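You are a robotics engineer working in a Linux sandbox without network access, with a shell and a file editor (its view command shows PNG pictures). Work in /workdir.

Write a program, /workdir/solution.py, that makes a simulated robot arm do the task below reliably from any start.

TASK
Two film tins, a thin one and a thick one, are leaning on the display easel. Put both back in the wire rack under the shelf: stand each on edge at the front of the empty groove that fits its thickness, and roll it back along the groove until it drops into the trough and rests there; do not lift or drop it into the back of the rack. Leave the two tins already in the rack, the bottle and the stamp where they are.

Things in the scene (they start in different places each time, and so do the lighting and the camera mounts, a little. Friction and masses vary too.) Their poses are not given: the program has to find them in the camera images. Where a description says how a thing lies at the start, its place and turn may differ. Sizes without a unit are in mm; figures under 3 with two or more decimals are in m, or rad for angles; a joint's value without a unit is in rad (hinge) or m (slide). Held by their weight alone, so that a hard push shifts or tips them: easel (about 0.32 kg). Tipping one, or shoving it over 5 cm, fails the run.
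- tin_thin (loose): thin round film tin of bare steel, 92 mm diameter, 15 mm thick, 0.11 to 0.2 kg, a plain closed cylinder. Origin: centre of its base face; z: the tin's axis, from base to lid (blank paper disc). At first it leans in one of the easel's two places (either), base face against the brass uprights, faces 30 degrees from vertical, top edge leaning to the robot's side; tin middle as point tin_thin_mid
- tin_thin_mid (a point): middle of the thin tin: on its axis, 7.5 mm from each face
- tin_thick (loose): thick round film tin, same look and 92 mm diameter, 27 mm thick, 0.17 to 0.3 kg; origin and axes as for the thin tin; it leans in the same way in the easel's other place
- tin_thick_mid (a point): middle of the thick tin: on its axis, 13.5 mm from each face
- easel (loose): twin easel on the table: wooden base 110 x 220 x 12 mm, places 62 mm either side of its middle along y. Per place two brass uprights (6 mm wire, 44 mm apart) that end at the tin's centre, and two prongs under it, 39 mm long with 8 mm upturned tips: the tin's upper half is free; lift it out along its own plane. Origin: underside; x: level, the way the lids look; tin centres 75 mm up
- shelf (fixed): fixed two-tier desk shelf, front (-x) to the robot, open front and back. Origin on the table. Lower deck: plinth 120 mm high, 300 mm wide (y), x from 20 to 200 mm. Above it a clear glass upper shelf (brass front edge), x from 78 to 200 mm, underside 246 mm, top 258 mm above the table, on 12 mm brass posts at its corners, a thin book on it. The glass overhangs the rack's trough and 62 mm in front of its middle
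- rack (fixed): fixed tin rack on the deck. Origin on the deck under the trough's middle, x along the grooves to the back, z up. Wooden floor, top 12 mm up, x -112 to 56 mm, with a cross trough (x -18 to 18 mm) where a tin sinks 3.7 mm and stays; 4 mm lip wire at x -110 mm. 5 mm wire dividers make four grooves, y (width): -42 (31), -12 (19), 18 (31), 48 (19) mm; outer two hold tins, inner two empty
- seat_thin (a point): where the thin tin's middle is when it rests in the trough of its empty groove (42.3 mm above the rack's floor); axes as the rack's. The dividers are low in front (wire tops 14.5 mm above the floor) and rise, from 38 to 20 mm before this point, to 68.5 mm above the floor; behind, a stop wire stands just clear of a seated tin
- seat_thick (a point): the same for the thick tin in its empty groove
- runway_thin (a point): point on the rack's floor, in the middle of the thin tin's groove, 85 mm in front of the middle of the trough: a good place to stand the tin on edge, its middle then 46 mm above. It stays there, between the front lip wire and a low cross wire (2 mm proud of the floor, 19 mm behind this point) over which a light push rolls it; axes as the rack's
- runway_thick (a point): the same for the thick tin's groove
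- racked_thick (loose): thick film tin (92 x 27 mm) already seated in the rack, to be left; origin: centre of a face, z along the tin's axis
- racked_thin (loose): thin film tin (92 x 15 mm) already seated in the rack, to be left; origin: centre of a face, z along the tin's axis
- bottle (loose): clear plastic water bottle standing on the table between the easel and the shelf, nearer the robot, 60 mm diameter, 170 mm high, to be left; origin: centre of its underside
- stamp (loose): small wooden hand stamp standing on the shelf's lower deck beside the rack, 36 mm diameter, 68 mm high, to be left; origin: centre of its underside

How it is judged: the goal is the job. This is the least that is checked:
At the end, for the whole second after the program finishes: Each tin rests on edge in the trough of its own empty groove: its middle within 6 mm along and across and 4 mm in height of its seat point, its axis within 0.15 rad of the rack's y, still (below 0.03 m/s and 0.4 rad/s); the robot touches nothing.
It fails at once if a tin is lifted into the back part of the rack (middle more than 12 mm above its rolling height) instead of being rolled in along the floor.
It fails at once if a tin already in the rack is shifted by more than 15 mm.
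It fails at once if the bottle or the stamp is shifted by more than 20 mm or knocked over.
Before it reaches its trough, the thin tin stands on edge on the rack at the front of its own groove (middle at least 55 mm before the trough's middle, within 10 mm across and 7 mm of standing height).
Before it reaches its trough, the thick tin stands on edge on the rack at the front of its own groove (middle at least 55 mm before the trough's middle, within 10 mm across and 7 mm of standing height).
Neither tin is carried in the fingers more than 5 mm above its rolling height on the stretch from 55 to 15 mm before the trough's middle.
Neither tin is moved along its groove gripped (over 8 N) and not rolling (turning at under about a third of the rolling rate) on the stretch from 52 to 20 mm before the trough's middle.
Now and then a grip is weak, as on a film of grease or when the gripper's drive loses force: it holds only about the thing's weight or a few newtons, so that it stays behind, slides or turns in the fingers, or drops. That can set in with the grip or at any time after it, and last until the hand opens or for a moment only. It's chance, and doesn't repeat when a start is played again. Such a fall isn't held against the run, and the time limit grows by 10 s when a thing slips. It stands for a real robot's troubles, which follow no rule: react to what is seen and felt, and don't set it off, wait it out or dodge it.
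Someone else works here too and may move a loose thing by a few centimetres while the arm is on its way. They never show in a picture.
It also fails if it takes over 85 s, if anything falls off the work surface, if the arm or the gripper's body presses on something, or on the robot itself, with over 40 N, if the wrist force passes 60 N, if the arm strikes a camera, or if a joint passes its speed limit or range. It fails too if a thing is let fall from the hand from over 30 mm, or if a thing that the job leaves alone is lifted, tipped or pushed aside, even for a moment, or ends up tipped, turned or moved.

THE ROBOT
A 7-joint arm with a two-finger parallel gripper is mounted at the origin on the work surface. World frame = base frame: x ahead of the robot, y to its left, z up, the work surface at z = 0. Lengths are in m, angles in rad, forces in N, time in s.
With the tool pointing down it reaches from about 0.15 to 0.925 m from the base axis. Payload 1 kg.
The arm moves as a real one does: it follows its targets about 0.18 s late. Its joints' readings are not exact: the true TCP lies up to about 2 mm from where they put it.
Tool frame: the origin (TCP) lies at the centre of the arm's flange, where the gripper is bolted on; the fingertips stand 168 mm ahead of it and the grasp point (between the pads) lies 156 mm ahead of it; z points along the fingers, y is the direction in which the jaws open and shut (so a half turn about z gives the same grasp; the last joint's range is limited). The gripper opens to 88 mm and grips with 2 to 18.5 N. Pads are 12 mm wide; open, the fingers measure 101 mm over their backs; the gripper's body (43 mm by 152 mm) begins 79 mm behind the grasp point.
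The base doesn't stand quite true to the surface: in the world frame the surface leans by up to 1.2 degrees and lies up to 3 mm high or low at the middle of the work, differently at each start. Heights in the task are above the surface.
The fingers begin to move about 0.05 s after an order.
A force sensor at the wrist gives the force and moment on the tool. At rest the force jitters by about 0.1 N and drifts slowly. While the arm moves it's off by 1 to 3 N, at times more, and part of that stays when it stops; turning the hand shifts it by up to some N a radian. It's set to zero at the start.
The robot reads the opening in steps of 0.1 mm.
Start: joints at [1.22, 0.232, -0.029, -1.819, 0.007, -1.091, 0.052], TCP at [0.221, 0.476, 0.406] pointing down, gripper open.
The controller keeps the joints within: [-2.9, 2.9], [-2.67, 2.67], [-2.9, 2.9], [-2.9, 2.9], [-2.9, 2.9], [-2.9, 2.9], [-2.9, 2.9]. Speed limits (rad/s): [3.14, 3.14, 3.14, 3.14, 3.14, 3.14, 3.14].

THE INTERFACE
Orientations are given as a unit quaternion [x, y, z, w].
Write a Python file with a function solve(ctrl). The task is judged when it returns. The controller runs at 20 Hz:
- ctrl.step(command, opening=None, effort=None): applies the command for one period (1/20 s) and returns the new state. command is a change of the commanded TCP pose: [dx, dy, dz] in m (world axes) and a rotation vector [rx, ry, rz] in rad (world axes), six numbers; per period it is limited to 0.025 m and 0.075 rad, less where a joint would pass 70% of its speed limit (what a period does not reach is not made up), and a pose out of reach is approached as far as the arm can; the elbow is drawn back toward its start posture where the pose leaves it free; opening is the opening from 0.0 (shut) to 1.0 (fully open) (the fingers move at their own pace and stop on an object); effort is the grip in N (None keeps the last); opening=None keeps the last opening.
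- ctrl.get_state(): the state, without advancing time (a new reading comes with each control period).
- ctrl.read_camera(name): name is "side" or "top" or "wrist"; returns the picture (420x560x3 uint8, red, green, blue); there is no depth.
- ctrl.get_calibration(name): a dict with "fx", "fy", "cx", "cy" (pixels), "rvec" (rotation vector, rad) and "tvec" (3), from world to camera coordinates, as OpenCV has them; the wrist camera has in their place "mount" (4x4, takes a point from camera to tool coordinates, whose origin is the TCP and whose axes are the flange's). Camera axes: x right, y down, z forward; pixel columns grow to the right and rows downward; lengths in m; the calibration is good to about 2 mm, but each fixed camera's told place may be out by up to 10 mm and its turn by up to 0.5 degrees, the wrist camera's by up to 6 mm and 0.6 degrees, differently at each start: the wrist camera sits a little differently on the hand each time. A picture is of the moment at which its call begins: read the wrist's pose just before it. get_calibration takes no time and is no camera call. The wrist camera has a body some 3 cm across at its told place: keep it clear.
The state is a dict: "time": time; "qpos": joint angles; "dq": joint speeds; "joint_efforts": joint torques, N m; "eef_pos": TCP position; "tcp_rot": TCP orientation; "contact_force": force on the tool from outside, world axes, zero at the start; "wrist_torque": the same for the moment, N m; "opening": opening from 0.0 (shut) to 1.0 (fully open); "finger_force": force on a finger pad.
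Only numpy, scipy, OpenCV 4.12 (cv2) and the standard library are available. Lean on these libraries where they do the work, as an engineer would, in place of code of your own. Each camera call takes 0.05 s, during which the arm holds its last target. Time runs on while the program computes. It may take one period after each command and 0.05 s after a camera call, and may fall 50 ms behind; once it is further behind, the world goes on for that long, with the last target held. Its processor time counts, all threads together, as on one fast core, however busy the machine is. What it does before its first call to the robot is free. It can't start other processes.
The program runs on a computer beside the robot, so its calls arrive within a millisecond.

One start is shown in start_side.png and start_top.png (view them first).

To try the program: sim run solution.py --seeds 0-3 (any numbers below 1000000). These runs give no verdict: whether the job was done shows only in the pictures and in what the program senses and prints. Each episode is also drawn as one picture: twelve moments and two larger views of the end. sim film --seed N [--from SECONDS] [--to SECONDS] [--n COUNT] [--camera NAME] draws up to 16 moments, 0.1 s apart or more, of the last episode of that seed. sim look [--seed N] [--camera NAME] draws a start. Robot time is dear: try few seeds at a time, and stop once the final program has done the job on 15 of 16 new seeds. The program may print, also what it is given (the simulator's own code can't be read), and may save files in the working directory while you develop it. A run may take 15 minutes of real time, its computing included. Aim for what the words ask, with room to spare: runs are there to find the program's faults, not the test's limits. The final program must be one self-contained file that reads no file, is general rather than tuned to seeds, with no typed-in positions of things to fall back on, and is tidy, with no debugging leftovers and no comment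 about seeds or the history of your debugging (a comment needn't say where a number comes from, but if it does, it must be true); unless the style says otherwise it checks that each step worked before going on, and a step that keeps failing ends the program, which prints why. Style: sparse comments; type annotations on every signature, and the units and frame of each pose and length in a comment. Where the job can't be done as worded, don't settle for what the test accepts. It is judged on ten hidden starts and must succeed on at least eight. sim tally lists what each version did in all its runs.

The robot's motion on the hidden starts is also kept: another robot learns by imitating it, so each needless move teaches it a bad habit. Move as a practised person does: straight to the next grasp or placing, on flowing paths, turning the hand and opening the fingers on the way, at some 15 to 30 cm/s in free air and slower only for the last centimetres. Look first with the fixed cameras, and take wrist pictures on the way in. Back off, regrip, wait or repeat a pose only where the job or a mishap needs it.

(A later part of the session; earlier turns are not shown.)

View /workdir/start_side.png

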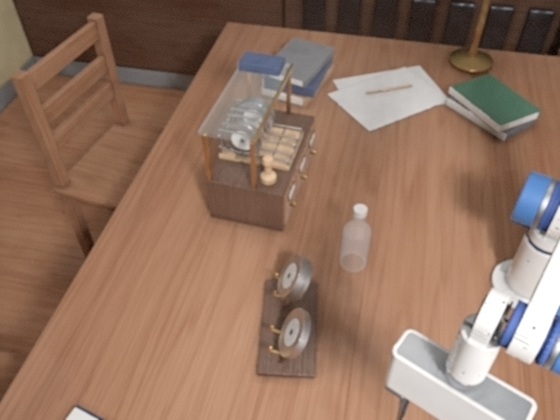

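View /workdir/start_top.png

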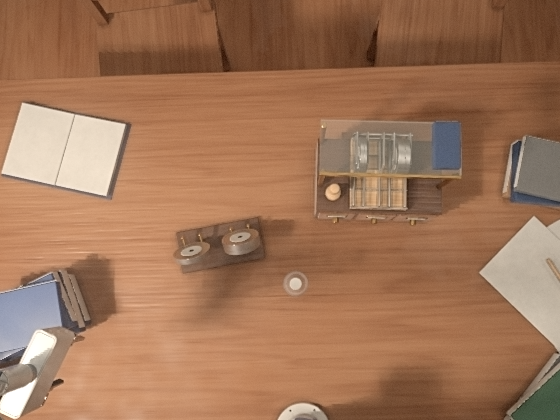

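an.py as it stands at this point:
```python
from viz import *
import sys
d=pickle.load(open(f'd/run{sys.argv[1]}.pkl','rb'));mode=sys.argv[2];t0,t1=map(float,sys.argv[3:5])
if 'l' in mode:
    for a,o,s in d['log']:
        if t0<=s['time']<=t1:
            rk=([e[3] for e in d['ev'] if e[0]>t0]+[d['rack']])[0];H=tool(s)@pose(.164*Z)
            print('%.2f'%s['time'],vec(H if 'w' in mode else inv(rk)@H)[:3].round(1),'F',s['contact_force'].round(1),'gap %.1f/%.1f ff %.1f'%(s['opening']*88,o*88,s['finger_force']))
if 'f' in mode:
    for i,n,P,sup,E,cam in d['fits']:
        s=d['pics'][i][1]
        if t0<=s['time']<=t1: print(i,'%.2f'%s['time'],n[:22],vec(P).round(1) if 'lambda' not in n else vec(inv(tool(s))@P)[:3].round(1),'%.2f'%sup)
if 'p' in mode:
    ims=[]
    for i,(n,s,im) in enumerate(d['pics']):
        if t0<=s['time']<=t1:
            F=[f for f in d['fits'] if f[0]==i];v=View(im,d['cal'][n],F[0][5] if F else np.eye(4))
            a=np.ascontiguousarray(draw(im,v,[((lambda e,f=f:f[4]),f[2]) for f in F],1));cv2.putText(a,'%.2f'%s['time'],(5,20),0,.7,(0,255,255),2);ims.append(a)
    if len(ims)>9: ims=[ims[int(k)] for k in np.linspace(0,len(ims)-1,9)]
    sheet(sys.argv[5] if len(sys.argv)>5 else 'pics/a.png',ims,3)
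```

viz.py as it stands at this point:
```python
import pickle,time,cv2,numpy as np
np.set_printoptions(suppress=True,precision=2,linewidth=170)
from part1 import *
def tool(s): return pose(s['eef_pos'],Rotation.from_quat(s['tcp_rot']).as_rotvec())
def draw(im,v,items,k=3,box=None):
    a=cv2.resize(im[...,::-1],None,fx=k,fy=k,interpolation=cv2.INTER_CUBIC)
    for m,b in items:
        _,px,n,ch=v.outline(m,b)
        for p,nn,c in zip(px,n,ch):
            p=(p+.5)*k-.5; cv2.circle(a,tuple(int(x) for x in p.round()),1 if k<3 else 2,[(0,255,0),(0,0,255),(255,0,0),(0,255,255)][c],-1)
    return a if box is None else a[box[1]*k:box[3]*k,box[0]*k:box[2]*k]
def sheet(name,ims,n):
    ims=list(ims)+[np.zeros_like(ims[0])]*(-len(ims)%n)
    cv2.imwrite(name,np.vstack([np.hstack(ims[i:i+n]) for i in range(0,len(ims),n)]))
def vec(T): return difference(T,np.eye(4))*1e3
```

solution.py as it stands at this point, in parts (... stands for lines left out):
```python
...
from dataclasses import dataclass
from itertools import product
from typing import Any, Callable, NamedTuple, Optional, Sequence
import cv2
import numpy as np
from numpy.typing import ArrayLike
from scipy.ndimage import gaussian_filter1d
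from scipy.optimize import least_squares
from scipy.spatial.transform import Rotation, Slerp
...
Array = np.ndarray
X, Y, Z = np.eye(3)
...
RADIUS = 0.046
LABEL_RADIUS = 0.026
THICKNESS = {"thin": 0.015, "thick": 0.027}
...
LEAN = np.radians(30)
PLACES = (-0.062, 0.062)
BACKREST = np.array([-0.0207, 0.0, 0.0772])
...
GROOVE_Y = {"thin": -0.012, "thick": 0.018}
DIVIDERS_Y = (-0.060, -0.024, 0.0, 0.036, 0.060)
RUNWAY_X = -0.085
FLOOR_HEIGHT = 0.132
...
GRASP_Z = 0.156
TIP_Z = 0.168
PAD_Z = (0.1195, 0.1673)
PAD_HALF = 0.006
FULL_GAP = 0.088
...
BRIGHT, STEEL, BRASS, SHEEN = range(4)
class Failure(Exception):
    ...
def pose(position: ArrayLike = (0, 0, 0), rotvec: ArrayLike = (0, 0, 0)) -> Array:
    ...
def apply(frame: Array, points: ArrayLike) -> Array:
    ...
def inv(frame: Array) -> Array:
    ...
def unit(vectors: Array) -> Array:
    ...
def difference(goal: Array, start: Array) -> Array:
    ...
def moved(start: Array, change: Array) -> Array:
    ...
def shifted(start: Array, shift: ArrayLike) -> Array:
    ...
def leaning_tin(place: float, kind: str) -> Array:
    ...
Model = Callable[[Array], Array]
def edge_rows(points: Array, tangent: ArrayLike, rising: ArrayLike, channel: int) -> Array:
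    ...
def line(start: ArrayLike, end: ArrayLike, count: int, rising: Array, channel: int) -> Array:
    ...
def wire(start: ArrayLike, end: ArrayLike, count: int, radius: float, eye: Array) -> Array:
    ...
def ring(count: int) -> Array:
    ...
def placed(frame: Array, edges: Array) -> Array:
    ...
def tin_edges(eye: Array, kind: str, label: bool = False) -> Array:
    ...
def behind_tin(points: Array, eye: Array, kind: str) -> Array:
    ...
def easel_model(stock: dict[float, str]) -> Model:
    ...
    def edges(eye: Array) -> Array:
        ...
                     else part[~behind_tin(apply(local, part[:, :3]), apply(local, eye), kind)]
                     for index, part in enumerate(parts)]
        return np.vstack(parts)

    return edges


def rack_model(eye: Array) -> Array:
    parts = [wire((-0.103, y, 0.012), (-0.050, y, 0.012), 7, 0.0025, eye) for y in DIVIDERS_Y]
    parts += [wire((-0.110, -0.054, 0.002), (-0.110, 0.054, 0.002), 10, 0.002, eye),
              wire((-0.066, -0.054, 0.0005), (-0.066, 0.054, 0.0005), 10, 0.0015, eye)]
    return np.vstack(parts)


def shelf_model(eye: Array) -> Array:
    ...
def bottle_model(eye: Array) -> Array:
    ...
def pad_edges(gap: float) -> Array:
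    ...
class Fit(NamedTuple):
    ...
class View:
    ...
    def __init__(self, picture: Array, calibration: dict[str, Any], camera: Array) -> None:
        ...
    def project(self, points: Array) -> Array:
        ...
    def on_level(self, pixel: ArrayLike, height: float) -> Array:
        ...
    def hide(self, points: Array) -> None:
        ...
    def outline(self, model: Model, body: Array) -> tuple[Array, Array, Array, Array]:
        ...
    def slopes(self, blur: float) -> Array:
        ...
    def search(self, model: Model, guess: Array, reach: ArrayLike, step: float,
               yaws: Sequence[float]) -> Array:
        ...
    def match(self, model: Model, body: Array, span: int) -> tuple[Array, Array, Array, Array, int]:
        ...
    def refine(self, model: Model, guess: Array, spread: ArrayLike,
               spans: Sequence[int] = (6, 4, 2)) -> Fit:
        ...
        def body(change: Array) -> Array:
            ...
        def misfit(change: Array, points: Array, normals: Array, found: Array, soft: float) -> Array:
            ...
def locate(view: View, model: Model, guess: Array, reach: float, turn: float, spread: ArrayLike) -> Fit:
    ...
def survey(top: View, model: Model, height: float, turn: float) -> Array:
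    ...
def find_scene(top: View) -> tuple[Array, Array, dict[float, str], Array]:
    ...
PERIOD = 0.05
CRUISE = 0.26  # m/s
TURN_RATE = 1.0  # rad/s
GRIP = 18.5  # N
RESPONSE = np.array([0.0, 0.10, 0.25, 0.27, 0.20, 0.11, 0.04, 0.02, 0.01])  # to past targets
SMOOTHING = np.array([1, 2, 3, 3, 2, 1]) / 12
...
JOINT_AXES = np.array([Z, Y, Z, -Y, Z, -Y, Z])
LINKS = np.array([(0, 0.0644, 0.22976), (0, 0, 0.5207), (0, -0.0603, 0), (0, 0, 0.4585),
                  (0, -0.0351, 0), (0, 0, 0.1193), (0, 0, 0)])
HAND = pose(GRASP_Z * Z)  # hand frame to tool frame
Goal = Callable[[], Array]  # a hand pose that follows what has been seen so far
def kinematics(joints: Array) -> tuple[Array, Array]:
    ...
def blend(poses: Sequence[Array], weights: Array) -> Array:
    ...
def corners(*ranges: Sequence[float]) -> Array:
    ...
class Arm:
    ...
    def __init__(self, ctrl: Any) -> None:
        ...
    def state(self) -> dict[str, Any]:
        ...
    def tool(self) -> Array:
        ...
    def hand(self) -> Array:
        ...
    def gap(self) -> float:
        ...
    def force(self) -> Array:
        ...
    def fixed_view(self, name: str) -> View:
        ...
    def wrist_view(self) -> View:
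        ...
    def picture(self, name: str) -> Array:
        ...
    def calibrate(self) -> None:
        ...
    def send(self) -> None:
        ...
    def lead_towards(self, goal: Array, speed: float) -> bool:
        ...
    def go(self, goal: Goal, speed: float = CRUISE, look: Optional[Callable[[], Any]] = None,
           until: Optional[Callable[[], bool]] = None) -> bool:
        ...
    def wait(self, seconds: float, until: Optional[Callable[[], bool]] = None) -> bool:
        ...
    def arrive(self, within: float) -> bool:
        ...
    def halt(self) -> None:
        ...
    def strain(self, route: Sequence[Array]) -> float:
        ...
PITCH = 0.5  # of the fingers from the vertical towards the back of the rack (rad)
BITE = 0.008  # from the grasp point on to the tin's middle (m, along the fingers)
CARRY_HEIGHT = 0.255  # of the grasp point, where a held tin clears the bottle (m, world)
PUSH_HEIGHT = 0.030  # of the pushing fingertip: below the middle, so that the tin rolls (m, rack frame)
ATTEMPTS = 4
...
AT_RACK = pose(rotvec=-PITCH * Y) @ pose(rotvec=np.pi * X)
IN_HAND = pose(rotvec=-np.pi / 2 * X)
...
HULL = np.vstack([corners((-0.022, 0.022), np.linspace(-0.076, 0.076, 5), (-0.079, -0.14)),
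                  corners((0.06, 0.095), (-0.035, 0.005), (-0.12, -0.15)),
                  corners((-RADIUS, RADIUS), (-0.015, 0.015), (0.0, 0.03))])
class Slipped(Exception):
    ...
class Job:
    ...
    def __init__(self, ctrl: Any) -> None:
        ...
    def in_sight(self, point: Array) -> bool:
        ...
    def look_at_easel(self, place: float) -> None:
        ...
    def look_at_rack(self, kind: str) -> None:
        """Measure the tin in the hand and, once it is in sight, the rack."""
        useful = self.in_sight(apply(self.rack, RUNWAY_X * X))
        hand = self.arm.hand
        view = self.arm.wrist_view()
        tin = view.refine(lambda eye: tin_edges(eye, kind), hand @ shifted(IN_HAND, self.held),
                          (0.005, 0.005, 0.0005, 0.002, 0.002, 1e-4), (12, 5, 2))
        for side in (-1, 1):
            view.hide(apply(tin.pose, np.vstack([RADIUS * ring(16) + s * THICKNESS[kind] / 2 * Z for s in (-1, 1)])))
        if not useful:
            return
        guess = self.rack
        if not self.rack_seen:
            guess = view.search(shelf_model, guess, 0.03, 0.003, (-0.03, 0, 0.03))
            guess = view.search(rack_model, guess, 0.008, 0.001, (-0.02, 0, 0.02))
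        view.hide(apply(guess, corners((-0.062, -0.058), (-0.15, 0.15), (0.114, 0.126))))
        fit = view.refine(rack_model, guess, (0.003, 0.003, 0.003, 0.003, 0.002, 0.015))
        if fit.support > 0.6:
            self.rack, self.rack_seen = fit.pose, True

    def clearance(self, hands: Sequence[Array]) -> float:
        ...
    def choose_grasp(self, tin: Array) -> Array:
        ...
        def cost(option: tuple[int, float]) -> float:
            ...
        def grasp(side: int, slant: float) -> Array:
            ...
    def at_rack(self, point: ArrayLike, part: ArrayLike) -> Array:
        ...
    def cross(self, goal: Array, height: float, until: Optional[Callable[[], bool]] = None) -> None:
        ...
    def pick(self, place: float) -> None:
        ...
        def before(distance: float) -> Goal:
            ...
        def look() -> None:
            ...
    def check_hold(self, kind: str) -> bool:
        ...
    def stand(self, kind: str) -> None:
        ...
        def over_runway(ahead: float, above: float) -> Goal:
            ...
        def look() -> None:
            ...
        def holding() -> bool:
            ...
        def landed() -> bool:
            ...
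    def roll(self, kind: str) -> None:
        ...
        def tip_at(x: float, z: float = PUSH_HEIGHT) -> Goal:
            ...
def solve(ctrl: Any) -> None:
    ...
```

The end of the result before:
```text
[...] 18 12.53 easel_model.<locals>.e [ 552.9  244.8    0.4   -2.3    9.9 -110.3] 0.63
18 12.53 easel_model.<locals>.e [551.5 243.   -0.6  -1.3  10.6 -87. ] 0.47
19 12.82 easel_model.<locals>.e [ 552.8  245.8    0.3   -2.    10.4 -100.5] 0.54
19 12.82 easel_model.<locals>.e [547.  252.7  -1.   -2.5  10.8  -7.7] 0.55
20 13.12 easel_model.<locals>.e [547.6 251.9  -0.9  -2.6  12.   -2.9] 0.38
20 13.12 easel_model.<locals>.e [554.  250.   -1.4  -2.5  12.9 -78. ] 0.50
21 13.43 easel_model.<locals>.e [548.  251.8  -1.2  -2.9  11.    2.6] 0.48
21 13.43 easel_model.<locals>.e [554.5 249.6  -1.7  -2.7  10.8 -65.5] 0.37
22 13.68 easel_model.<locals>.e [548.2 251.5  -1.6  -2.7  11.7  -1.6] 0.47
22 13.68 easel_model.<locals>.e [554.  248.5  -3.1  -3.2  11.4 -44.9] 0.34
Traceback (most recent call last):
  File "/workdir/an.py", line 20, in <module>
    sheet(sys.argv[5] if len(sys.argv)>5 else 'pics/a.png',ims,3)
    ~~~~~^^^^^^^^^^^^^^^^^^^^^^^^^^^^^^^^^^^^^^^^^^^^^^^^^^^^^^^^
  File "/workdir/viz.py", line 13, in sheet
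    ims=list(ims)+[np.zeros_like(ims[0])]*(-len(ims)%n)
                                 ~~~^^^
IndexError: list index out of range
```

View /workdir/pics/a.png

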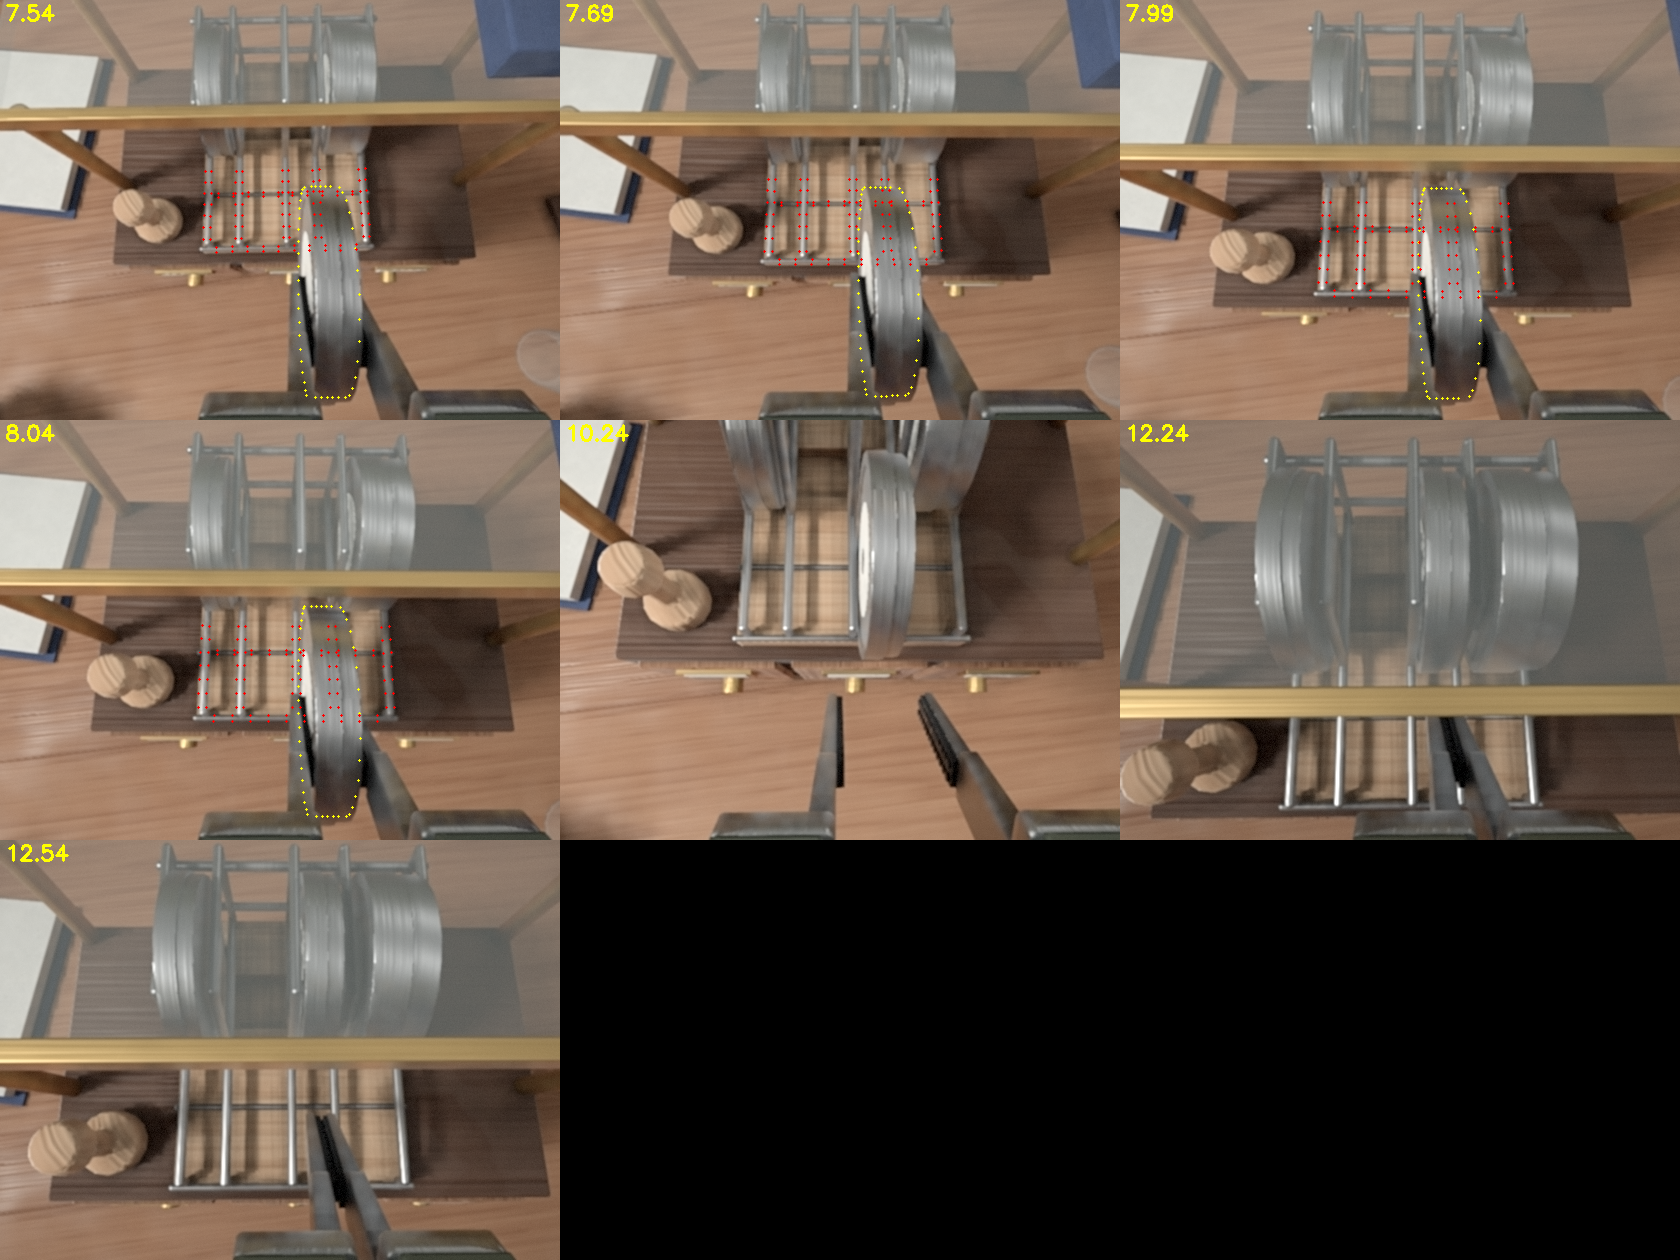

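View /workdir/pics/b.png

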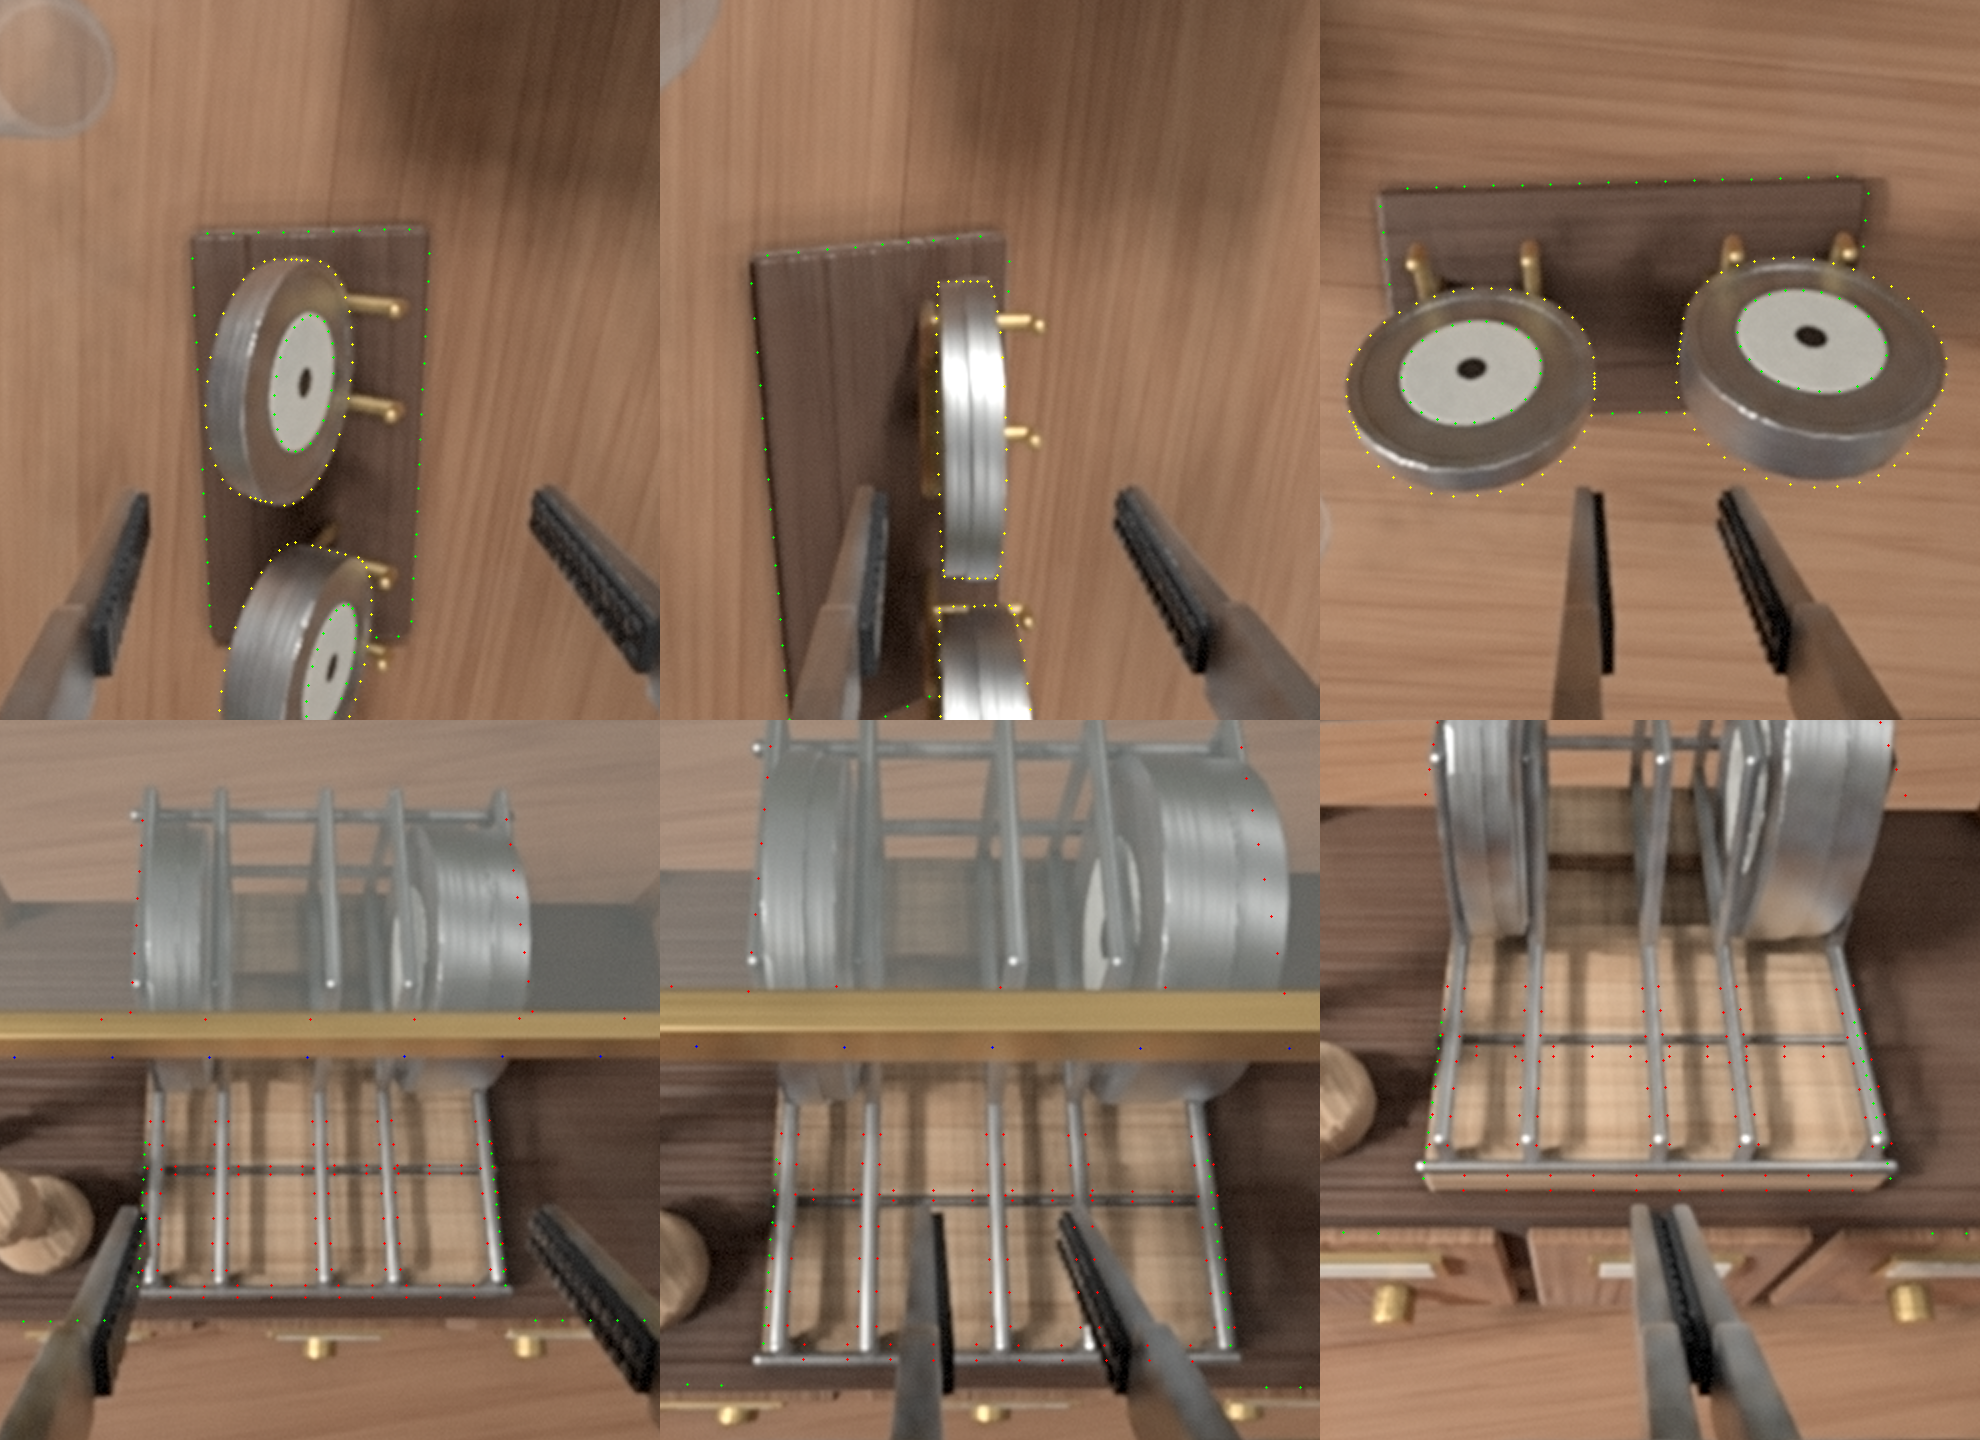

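```bash
cd /workdir; python3 an.py 1 p 1.5 2.3 pics/a.png;python3 an.py 1 p 12.4 13.2 pics/b.png; python3 -c "
import cv2,numpy as np
cv2.imwrite('pics/a.png',np.vstack([cv2.imread('pics/a.png')[:420],cv2.imread('pics/b.png')]))"; python3 an.py 0 lw 5 5.5; python3 an.py 1 lw 2.9 4
cat > t5.py <<'E'
from viz import *
import sys
for sd in sys.argv[1:]:
    d=pickle.load(open(f'd/run{sd}.pkl','rb'));S=tool(d['pics'][0][1]);H=pose(.164*Z);C=[];P=[];t=[]
    for a,o,s in d['log']:
        S=moved(S,a);C.append((S@H)[:3,3]);P.append((tool(s)@H)[:3,3]);t.append(s['time'])
    C,P,t=map(np.array,(C,P,t));past=[C[np.clip(np.searchsorted(t,t-.05*j+.02)-1,0,None)] for j in range(16)]
    A=np.stack([(p-C).ravel() for p in past[1:]],1);w=np.linalg.solve(A.T@A+1e-4*np.eye(15),A.T@(P-C).ravel());print(1-w.sum(),w*100,(w*np.arange(1,16)).sum())
    e=P-C-(A@w).reshape(-1,3);e0=P-sum(k*p for k,p in zip([0.0, 0.10, 0.25, 0.27, 0.20, 0.11, 0.04, 0.02, 0.01],past));print(e.std()*1e3,e0.std()*1e3)
    if sd==sys.argv[1]:
        for i in range(40,190,3):print('%.2f'%t[i],e0[i]*1e3,e[i]*1e3,(P-C)[i]*1e3,d['log'][i][2]['qpos'][4:])
E
python3 t5.py 0 1
```

View /workdir/pics/a.png

```text
5.04 [ 488.4 -120.1   77.5] F [ 2.  -6.5 -0.7] gap 14.9/0.0 ff 9.0
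5.09 [ 486.5 -120.4   79.8] F [ 1.8 -6.4 -2.5] gap 14.9/0.0 ff 18.5
5.14 [ 484.1 -120.5   83.6] F [ 0.8 -7.1 -3.2] gap 14.9/0.0 ff 18.5
5.19 [ 481.3 -120.2   88.6] F [ 1.  -7.  -2.4] gap 14.9/0.0 ff 18.5
5.24 [ 477.5 -121.1   95.1] F [ 1.7 -7.  -2.1] gap 14.9/0.0 ff 18.5
5.29 [ 473.1 -123.1  103.1] F [ 1.6 -6.8 -2.6] gap 14.9/0.0 ff 18.5
5.34 [ 468.1 -125.5  112.4] F [ 1.  -6.3 -2. ] gap 14.9/0.0 ff 18.5
5.39 [ 462.8 -128.2  122.6] F [ 0.5 -5.8 -2.8] gap 14.9/0.0 ff 18.5
5.44 [ 457.1 -131.1  133.4] F [ 0.8 -6.5 -1.6] gap 14.9/0.0 ff 18.5
5.49 [ 450.7 -133.8  144.3] F [ 0.5 -7.  -1.3] gap 14.9/0.0 ff 18.5
2.92 [552.3 307.2  88.5] F [-0.8  0.7  0.8] gap 57.0/57.0 ff 0.0
2.98 [553.9 307.   85.3] F [-1.   0.8  0.6] gap 57.0/57.0 ff 0.0
3.02 [555.2 306.6  83.1] F [-0.3  0.6  0.9] gap 57.0/57.0 ff 0.0
3.08 [556.2 306.1  81.6] F [-0.6  0.7  0.6] gap 57.0/0.0 ff 0.0
3.12 [556.9 305.8  80.9] F [-0.5  0.7  0.9] gap 53.0/0.0 ff 0.0
3.17 [557.3 305.8  80.6] F [-0.4  0.8  0.7] gap 45.4/0.0 ff 0.0
3.23 [557.4 305.8  80.5] F [-0.3  0.9  0.7] gap 36.8/0.0 ff 0.0
3.27 [557.3 306.1  80.4] F [-4.   1.3  0.1] gap 27.6/0.0 ff 2.4
3.33 [557.1 306.2  80.1] F [-1.1  0.5  1.5] gap 26.8/0.0 ff 18.5
3.38 [557.1 306.2  80.1] F [-1.2  0.6  0.8] gap 26.8/0.0 ff 18.5
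3.42 [557.1 306.2  80.2] F [-0.2  0.6  0. ] gap 26.8/0.0 ff 18.5
3.48 [556.9 306.3  80.3] F [ 0.2  0.7 -1.2] gap 26.8/0.0 ff 18.5
3.52 [556.4 306.6  80.4] F [ 0.3  1.  -1.5] gap 26.8/0.0 ff 18.5
3.58 [555.3 306.7  81.3] F [ 0.2  0.7 -2.1] gap 26.8/0.0 ff 18.5
3.62 [554.  307.3  83.9] F [-0.1  0.6 -2.7] gap 26.8/0.0 ff 18.5
3.67 [551.9 308.   88. ] F [-0.6  0.9 -2.6] gap 26.8/0.0 ff 18.5
3.73 [549.  308.5  93.5] F [ 0.2  1.3 -2.6] gap 26.8/0.0 ff 18.5
3.77 [545.3 308.8 100.4] F [-0.1  1.2 -2.1] gap 26.8/0.0 ff 18.5
3.83 [540.9 309.3 108.5] F [-0.2  0.6 -2.3] gap 26.8/0.0 ff 18.5
3.88 [536.1 309.9 117.8] F [-0.8  1.  -2.7] gap 26.8/0.0 ff 18.5
3.92 [530.9 310.4 127.9] F [-1.5  0.9 -3. ] gap 26.8/0.0 ff 18.5
3.98 [525.3 310.8 138.5] F [-1.5  1.1 -3. ] gap 26.8/0.0 ff 18.5
-0.09181881496337141 [25.85 21.79 21.47 15.88  9.31  9.47  3.07  1.34 -1.06  2.16 -0.23 -2.03  0.57  0.54  1.05] 3.4885400594335243
1.00885004766728 1.6478128473767917
2.54 [-1.72  2.95  0.21] [-0.72 -0.16  0.09] [-14.62  41.95   3.26] [ 0.32 -0.71  0.48]
2.74 [-2.06  3.8   0.27] [-0.91  0.32  0.02] [-14.48  41.69   3.8 ] [ 0.43 -0.7   0.42]
2.89 [-1.76  3.5   0.43] [-0.64  0.05  0.14] [-16.44  48.61   4.71] [ 0.54 -0.7   0.37]
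3.09 [-1.86  3.88  0.63] [-0.57  0.3   0.1 ] [-17.49  48.29   7.15] [ 0.68 -0.72  0.31]
3.29 [-2.3   2.3   0.96] [-1.16 -0.77  0.41] [-13.99  12.41  16.4 ] [ 0.81 -0.73  0.28]
3.49 [-1.17  0.24  2.82] [-0.01 -1.08  1.41] [-11.7   -3.61  23.98] [ 0.91 -0.72  0.21]
3.64 [-1.08 -1.24  3.41] [ 0.25 -1.53  1.1 ] [-14.75  -8.03  33.9 ] [ 0.98 -0.69  0.14]
3.84 [-1.17 -1.58  3.7 ] [-0.13 -1.3   1.56] [-9.23 -5.92 20.76] [ 1.07 -0.65  0.05]
3.99 [-1.02 -1.83  3.29] [-0.18 -1.41  1.49] [-8.54 -5.71 17.75] [ 1.12 -0.63  0.  ]
4.14 [-0.78 -1.84  3.11] [-0.18 -1.53  1.92] [-8.23 -5.7  17.15] [ 1.15 -0.6  -0.03]
4.29 [-0.72 -1.83  3.04] [-0.11 -1.51  1.83] [-7.39 -5.28 15.6 ] [ 1.19 -0.58 -0.07]
4.44 [-0.83 -1.61  2.83] [-0.27 -1.32  1.73] [-3.54 -3.19  8.03] [ 1.22 -0.56 -0.1 ]
4.59 [-0.56 -0.93  1.94] [-0.18 -0.73  1.21] [-0.86 -1.22  2.54] [ 1.23 -0.54 -0.11]
4.74 [-0.08 -0.47  0.59] [ 0.09 -0.37  0.27] [-0.09 -0.49  0.61] [ 1.23 -0.53 -0.11]
4.89 [ 0.29 -0.41  0.8 ] [ 0.34 -0.36  0.7 ] [ 1.29 -0.29 -0.97] [ 1.22 -0.52 -0.1 ]
5.04 [-0.05  0.11  0.33] [-0.13  0.1   0.48] [  6.46   1.06 -11.15] [ 1.2  -0.52 -0.09]
5.19 [-0.53  1.31 -0.34] [-0.93  1.2   0.38] [ 13.4    6.41 -25.91] [ 1.15 -0.53 -0.04]
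5.34 [-0.31  1.13 -1.1 ] [-1.11  0.88  0.35] [ 18.65  10.53 -36.44] [ 1.05 -0.56  0.05]
5.49 [-0.07  1.55 -2.09] [-1.31  0.97  0.21] [ 19.97  11.65 -39.31] [ 0.94 -0.61  0.15]
5.64 [ 0.07  2.95 -2.95] [-1.34  2.37 -0.3 ] [ 19.36  11.91 -39.52] [ 0.82 -0.67  0.25]
5.79 [ 0.74  2.86 -3.21] [-0.61  2.51 -0.52] [  8.63  -8.23 -26.1 ] [ 0.71 -0.73  0.34]
5.94 [ 0.21 -0.85 -2.34] [-0.92 -0.75  0.13] [ -5.07 -35.58  -9.52] [ 0.62 -0.74  0.41]
6.09 [-1.12 -2.32 -1.78] [-1.27 -0.47 -0.48] [ -9.36 -42.58  -5.31] [ 0.53 -0.7   0.49]
6.24 [-1.83 -3.45 -1.45] [-1.6  -0.92 -0.6 ] [-10.58 -44.24  -4.6 ] [ 0.43 -0.65  0.57]
6.39 [-1.98 -4.11 -1.38] [-1.46 -1.07 -0.88] [-10.83 -44.93  -4.47] [ 0.32 -0.61  0.66]
6.54 [-1.86 -4.61 -1.29] [-1.14 -1.23 -1.01] [-10.66 -45.34  -4.39] [ 0.2  -0.58  0.76]
6.69 [-1.76 -5.01 -0.77] [-1.03 -1.61 -0.51] [-10.46 -45.64  -3.89] [ 0.07 -0.57  0.86]
6.89 [-2.42 -5.66 -1.27] [-1.53 -1.5  -1.03] [-10.61 -43.9   -2.87] [-0.11 -0.57  1.  ]
7.04 [-2.16 -6.   -1.03] [-1.45 -2.55 -0.83] [ -9.5 -47.3   0. ] [-0.24 -0.58  1.09]
7.24 [-1.76 -6.35 -0.73] [-0.87 -1.84 -0.85] [ -9.85 -56.44   1.4 ] [-0.42 -0.62  1.19]
7.44 [-1.33 -5.68 -0.39] [-0.65 -2.09 -0.58] [-11.48 -19.31   8.14] [-0.57 -0.67  1.25]
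7.64 [-2.13 -2.39  0.32] [-1.15 -0.7  -0.46] [-14.47  -1.53  13.15] [-0.65 -0.67  1.29]
7.84 [-1.55 -1.51  0.94] [-0.6  -0.79  0.09] [-11.24   0.48   9.26] [-0.71 -0.64  1.31]
7.99 [-0.65 -0.68  1.14] [ 0.3  -0.62  0.3 ] [-9.51  1.22  8.79] [-0.73 -0.63  1.32]
8.24 [-0.28  0.23  1.18] [0.35 0.12 0.58] [-3.93  1.41  5.45] [-0.74 -0.61  1.32]
8.39 [0.12 0.29 1.2 ] [0.57 0.18 0.75] [-3.92  1.73  7.65] [-0.75 -0.59  1.32]
8.54 [0.18 0.12 1.06] [0.51 0.01 0.6 ] [-2.92  0.73  7.37] [-0.76 -0.58  1.32]
8.69 [0.08 0.05 1.02] [ 0.36 -0.01  0.57] [-0.91  0.17  5.24] [-0.76 -0.57  1.33]
8.84 [ 0.1  -0.66  0.86] [ 0.27 -0.7   0.45] [-0.03 -0.65  3.46] [-0.77 -0.56  1.33]
8.99 [ 0.27 -0.67  0.85] [ 0.36 -0.7   0.54] [ 0.27 -0.68  3.14] [-0.77 -0.55  1.33]
9.14 [ 0.43 -0.65  0.94] [ 0.47 -0.65  0.69] [ 0.43 -0.65  3.21] [-0.77 -0.54  1.33]
9.29 [ 0.35 -0.59  0.84] [ 0.36 -0.59  0.63] [ 0.35 -0.6   3.12] [-0.76 -0.54  1.33]
9.44 [0.73 0.8  1.41] [0.63 0.72 1.06] [-0.53 -0.25  0.  ] [-0.76 -0.53  1.33]
9.59 [0.91 2.26 2.16] [0.84 2.31 2.15] [3.4  2.24 2.34] [-0.75 -0.53  1.32]
9.74 [1.36 1.78 1.47] [1.17 1.82 1.42] [17.63  1.21  4.21] [-0.75 -0.52  1.33]
9.89 [0.59 0.83 0.28] [-0.24  0.85  0.1 ] [24.97 -0.78  3.93] [-0.76 -0.52  1.36]
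10.04 [0.93 0.74 0.7 ] [-0.46  0.84  0.51] [23.66 -1.09  3.97] [-0.77 -0.52  1.4 ]
10.19 [1.34 0.73 0.9 ] [-0.22  0.84  0.67] [10.89  0.03  2.27] [-0.79 -0.52  1.45]
10.39 [1.32 0.44 1.08] [0.34 0.5  0.93] [1.97 0.45 1.18] [-0.79 -0.52  1.47]
10.54 [0.91 0.2  1.2 ] [0.44 0.23 1.12] [0.78 0.22 1.26] [-0.79 -0.52  1.47]
-0.058169029333700495 [17.82 24.38 22.89 16.54 10.46  8.68  4.69  0.91 -1.74  0.05  0.95  0.5  -0.41  1.09 -0.99] 3.422100095616747
0.7739771564919525 1.3046892522428821
```

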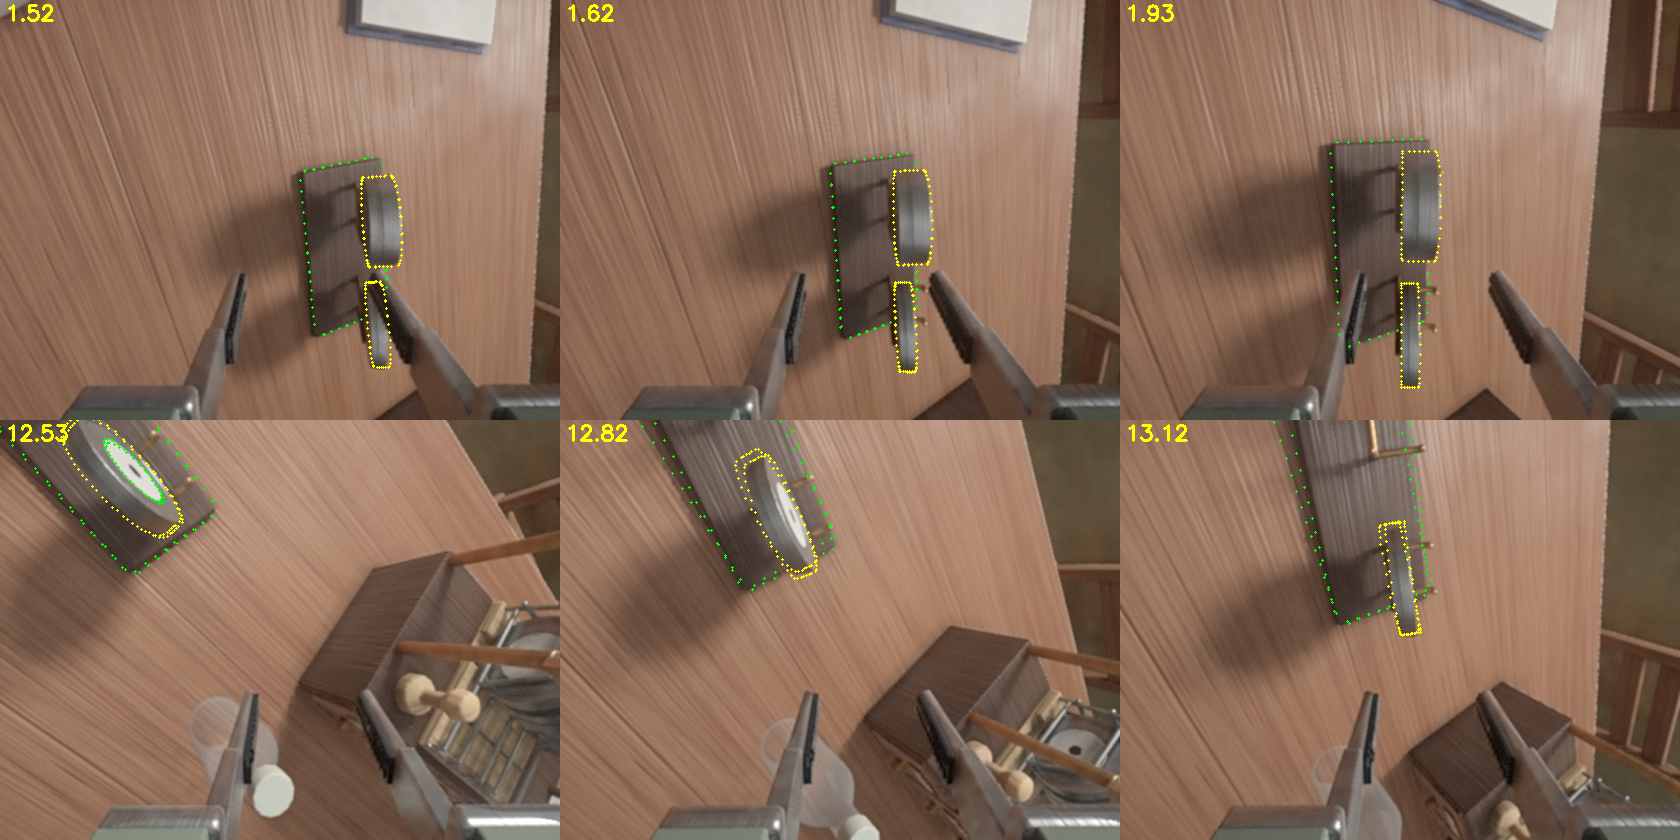

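```bash
cd /workdir; cat > t6.py <<'E'
from viz import *
import sys
for sd in sys.argv[1:]:
    d=pickle.load(open(f'd/run{sd}.pkl','rb'))
    for i,n,P,sup,E,cam in d['fits']:
        if n!='rack_model':continue
        v=View(d['pics'][i][2],d['cal']['wrist'],cam);p,N,F,o,_=v.match(rack_model,P,3);W=np.array([apply(inv(P),v.on_level(f,apply(P,q)[2])) for f,q in zip(F,p)]);r=[]
        for y in DIVIDERS_Y:
            for s in(-1,1):
                k=(p[:,2]>.008)&(abs(p[:,1]-y-s*.0025)<.002);r.append(np.median(W[k,1]-p[k,1])*1e3 if k.sum()>3 else np.nan)
        for x in(-.112,-.108,-.0675,-.0645):
            k=(p[:,2]<.008)&(abs(p[:,0]-x)<.001);r.append(np.median(W[k,0]-p[k,0])*1e3)
        print(sd,i,vec(P)[2].round(1),np.round(r,1))
d=pickle.load(open(f'd/run0.pkl','rb'));f=[f for f in d['fits'] if f[0]==14][-1];im=d['pics'][14][2];v=View(im,d['cal']['wrist'],f[5])
g=np.clip(v.channels[...,1]*170+220,0,255).astype('u1')[...,None].repeat(3,2)
cv2.imwrite('pics/a.png',np.vstack([draw(a,v,[(rack_model,f[2])],6,(180,170,410,310)) for a in(im,g)]))
E
python3 t6.py 0 1
```

View /workdir/pics/a.png

```text
0 8 137.2 [ 0.1 -1.   0.4 -0.6  0.5 -1.   0.6 -0.1 -0.7  0.7 -0.3  0.4 -0.3  0.6]
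0 9 138.9 [ 0.3 -0.6  0.2  0.1  0.2 -0.9  0.2 -0.2  0.1 -0.1 -0.6  0.1  0.2  0.1]
0 10 139.1 [ 0.4 -0.4  0.3 -0.1  0.2 -0.8  0.1  0.  -0.1  0.1 -0.6  0.2  0.3  0.1]
0 11 141.3 [-0.7  0.6  nan  nan  0.6 -0.4  0.1 -0.3 -0.2  0.5 -1.   0.5  0.1  2. ]
0 12 141.7 [-0.1  0.4  nan  nan  1.  -0.1  0.2 -0.4 -0.2  0.6 -0.6  0.1  0.6 -0.4]
0 13 140.7 [-0.2  0.4  nan  nan  1.1 -0.3  0.4 -0.3 -0.2  0.7  0.2 -0.3  0.4 -0.7]
0 14 140.4 [-0.1  1.2  nan  nan  nan -0.3  0.4 -0.2 -0.4  0.8  0.1 -0.3  0.3 -0.8]
0 23 138.6 [ 0.5 -0.7  0.6 -0.7  0.5 -0.9  0.5 -0.3 -0.6  0.4 -0.4  0.4 -0.6  0.5]
0 24 139.0 [ 0.3 -0.5  0.3  0.   0.1 -1.  -0.  -0.3  0.3 -0.4 -0.5  0.2  0.1  0.1]
0 25 139.2 [ nan  nan  0.5 -0.3  0.3 -0.6  0.3 -0.1 -0.1  0.1 -0.7  0.7 -0.6  0. ]
0 26 140.5 [-0.3  0.6  1.1  nan  nan  nan  0.6 -0.   0.3 -0.7 -1.1  0.2  0.1  0.8]
0 27 140.0 [-0.3  0.9  1.   nan  nan  nan  0.7 -0.2  0.4 -0.4 -0.6 -0.1  0.5  0.1]
0 28 138.8 [-0.6  0.5  0.7  nan  nan  nan  1.1 -0.3  0.4 -0.1  0.  -0.   0.8 -0. ]
0 29 139.1 [-0.5  0.3  0.3  nan  nan  nan  1.1 -0.3  0.4 -0.2  0.2  0.1  0.2 -0.1]
1 8 131.8 [-0.5 -0.1  0.4 -0.2  0.8 -0.1  0.3 -0.1  0.2 -0.4  0.  -0.2  0.1  1.1]
1 9 132.0 [-0.1 -0.   0.7 -0.6  1.  -0.4  0.3 -0.3  nan  nan -0.  -0.  -0.5  0.9]
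1 10 132.5 [-0.   0.   0.8 -0.3  0.8 -0.4  nan  nan  nan  nan  0.1 -0.  -0.3  1.2]
1 11 131.2 [-0.4  0.2  0.6  nan  nan  nan  nan -0.1  0.7 -0.5  0.1  0.2 -0.2  0.1]
1 12 131.4 [-0.3 -0.   0.7  nan  nan  nan  1.1 -0.   1.  -0.5 -0.1  0.2 -0.1  0.1]
1 13 131.2 [-0.3  0.   0.8 -0.4  nan  nan  nan -0.1  1.2 -0.3 -1.   0.1 -0.   0.3]
1 14 130.9 [-0.2  0.1  0.7 -0.6  nan  nan  nan -0.1  1.4 -0.3 -0.3  0.3 -0.   0.2]
```

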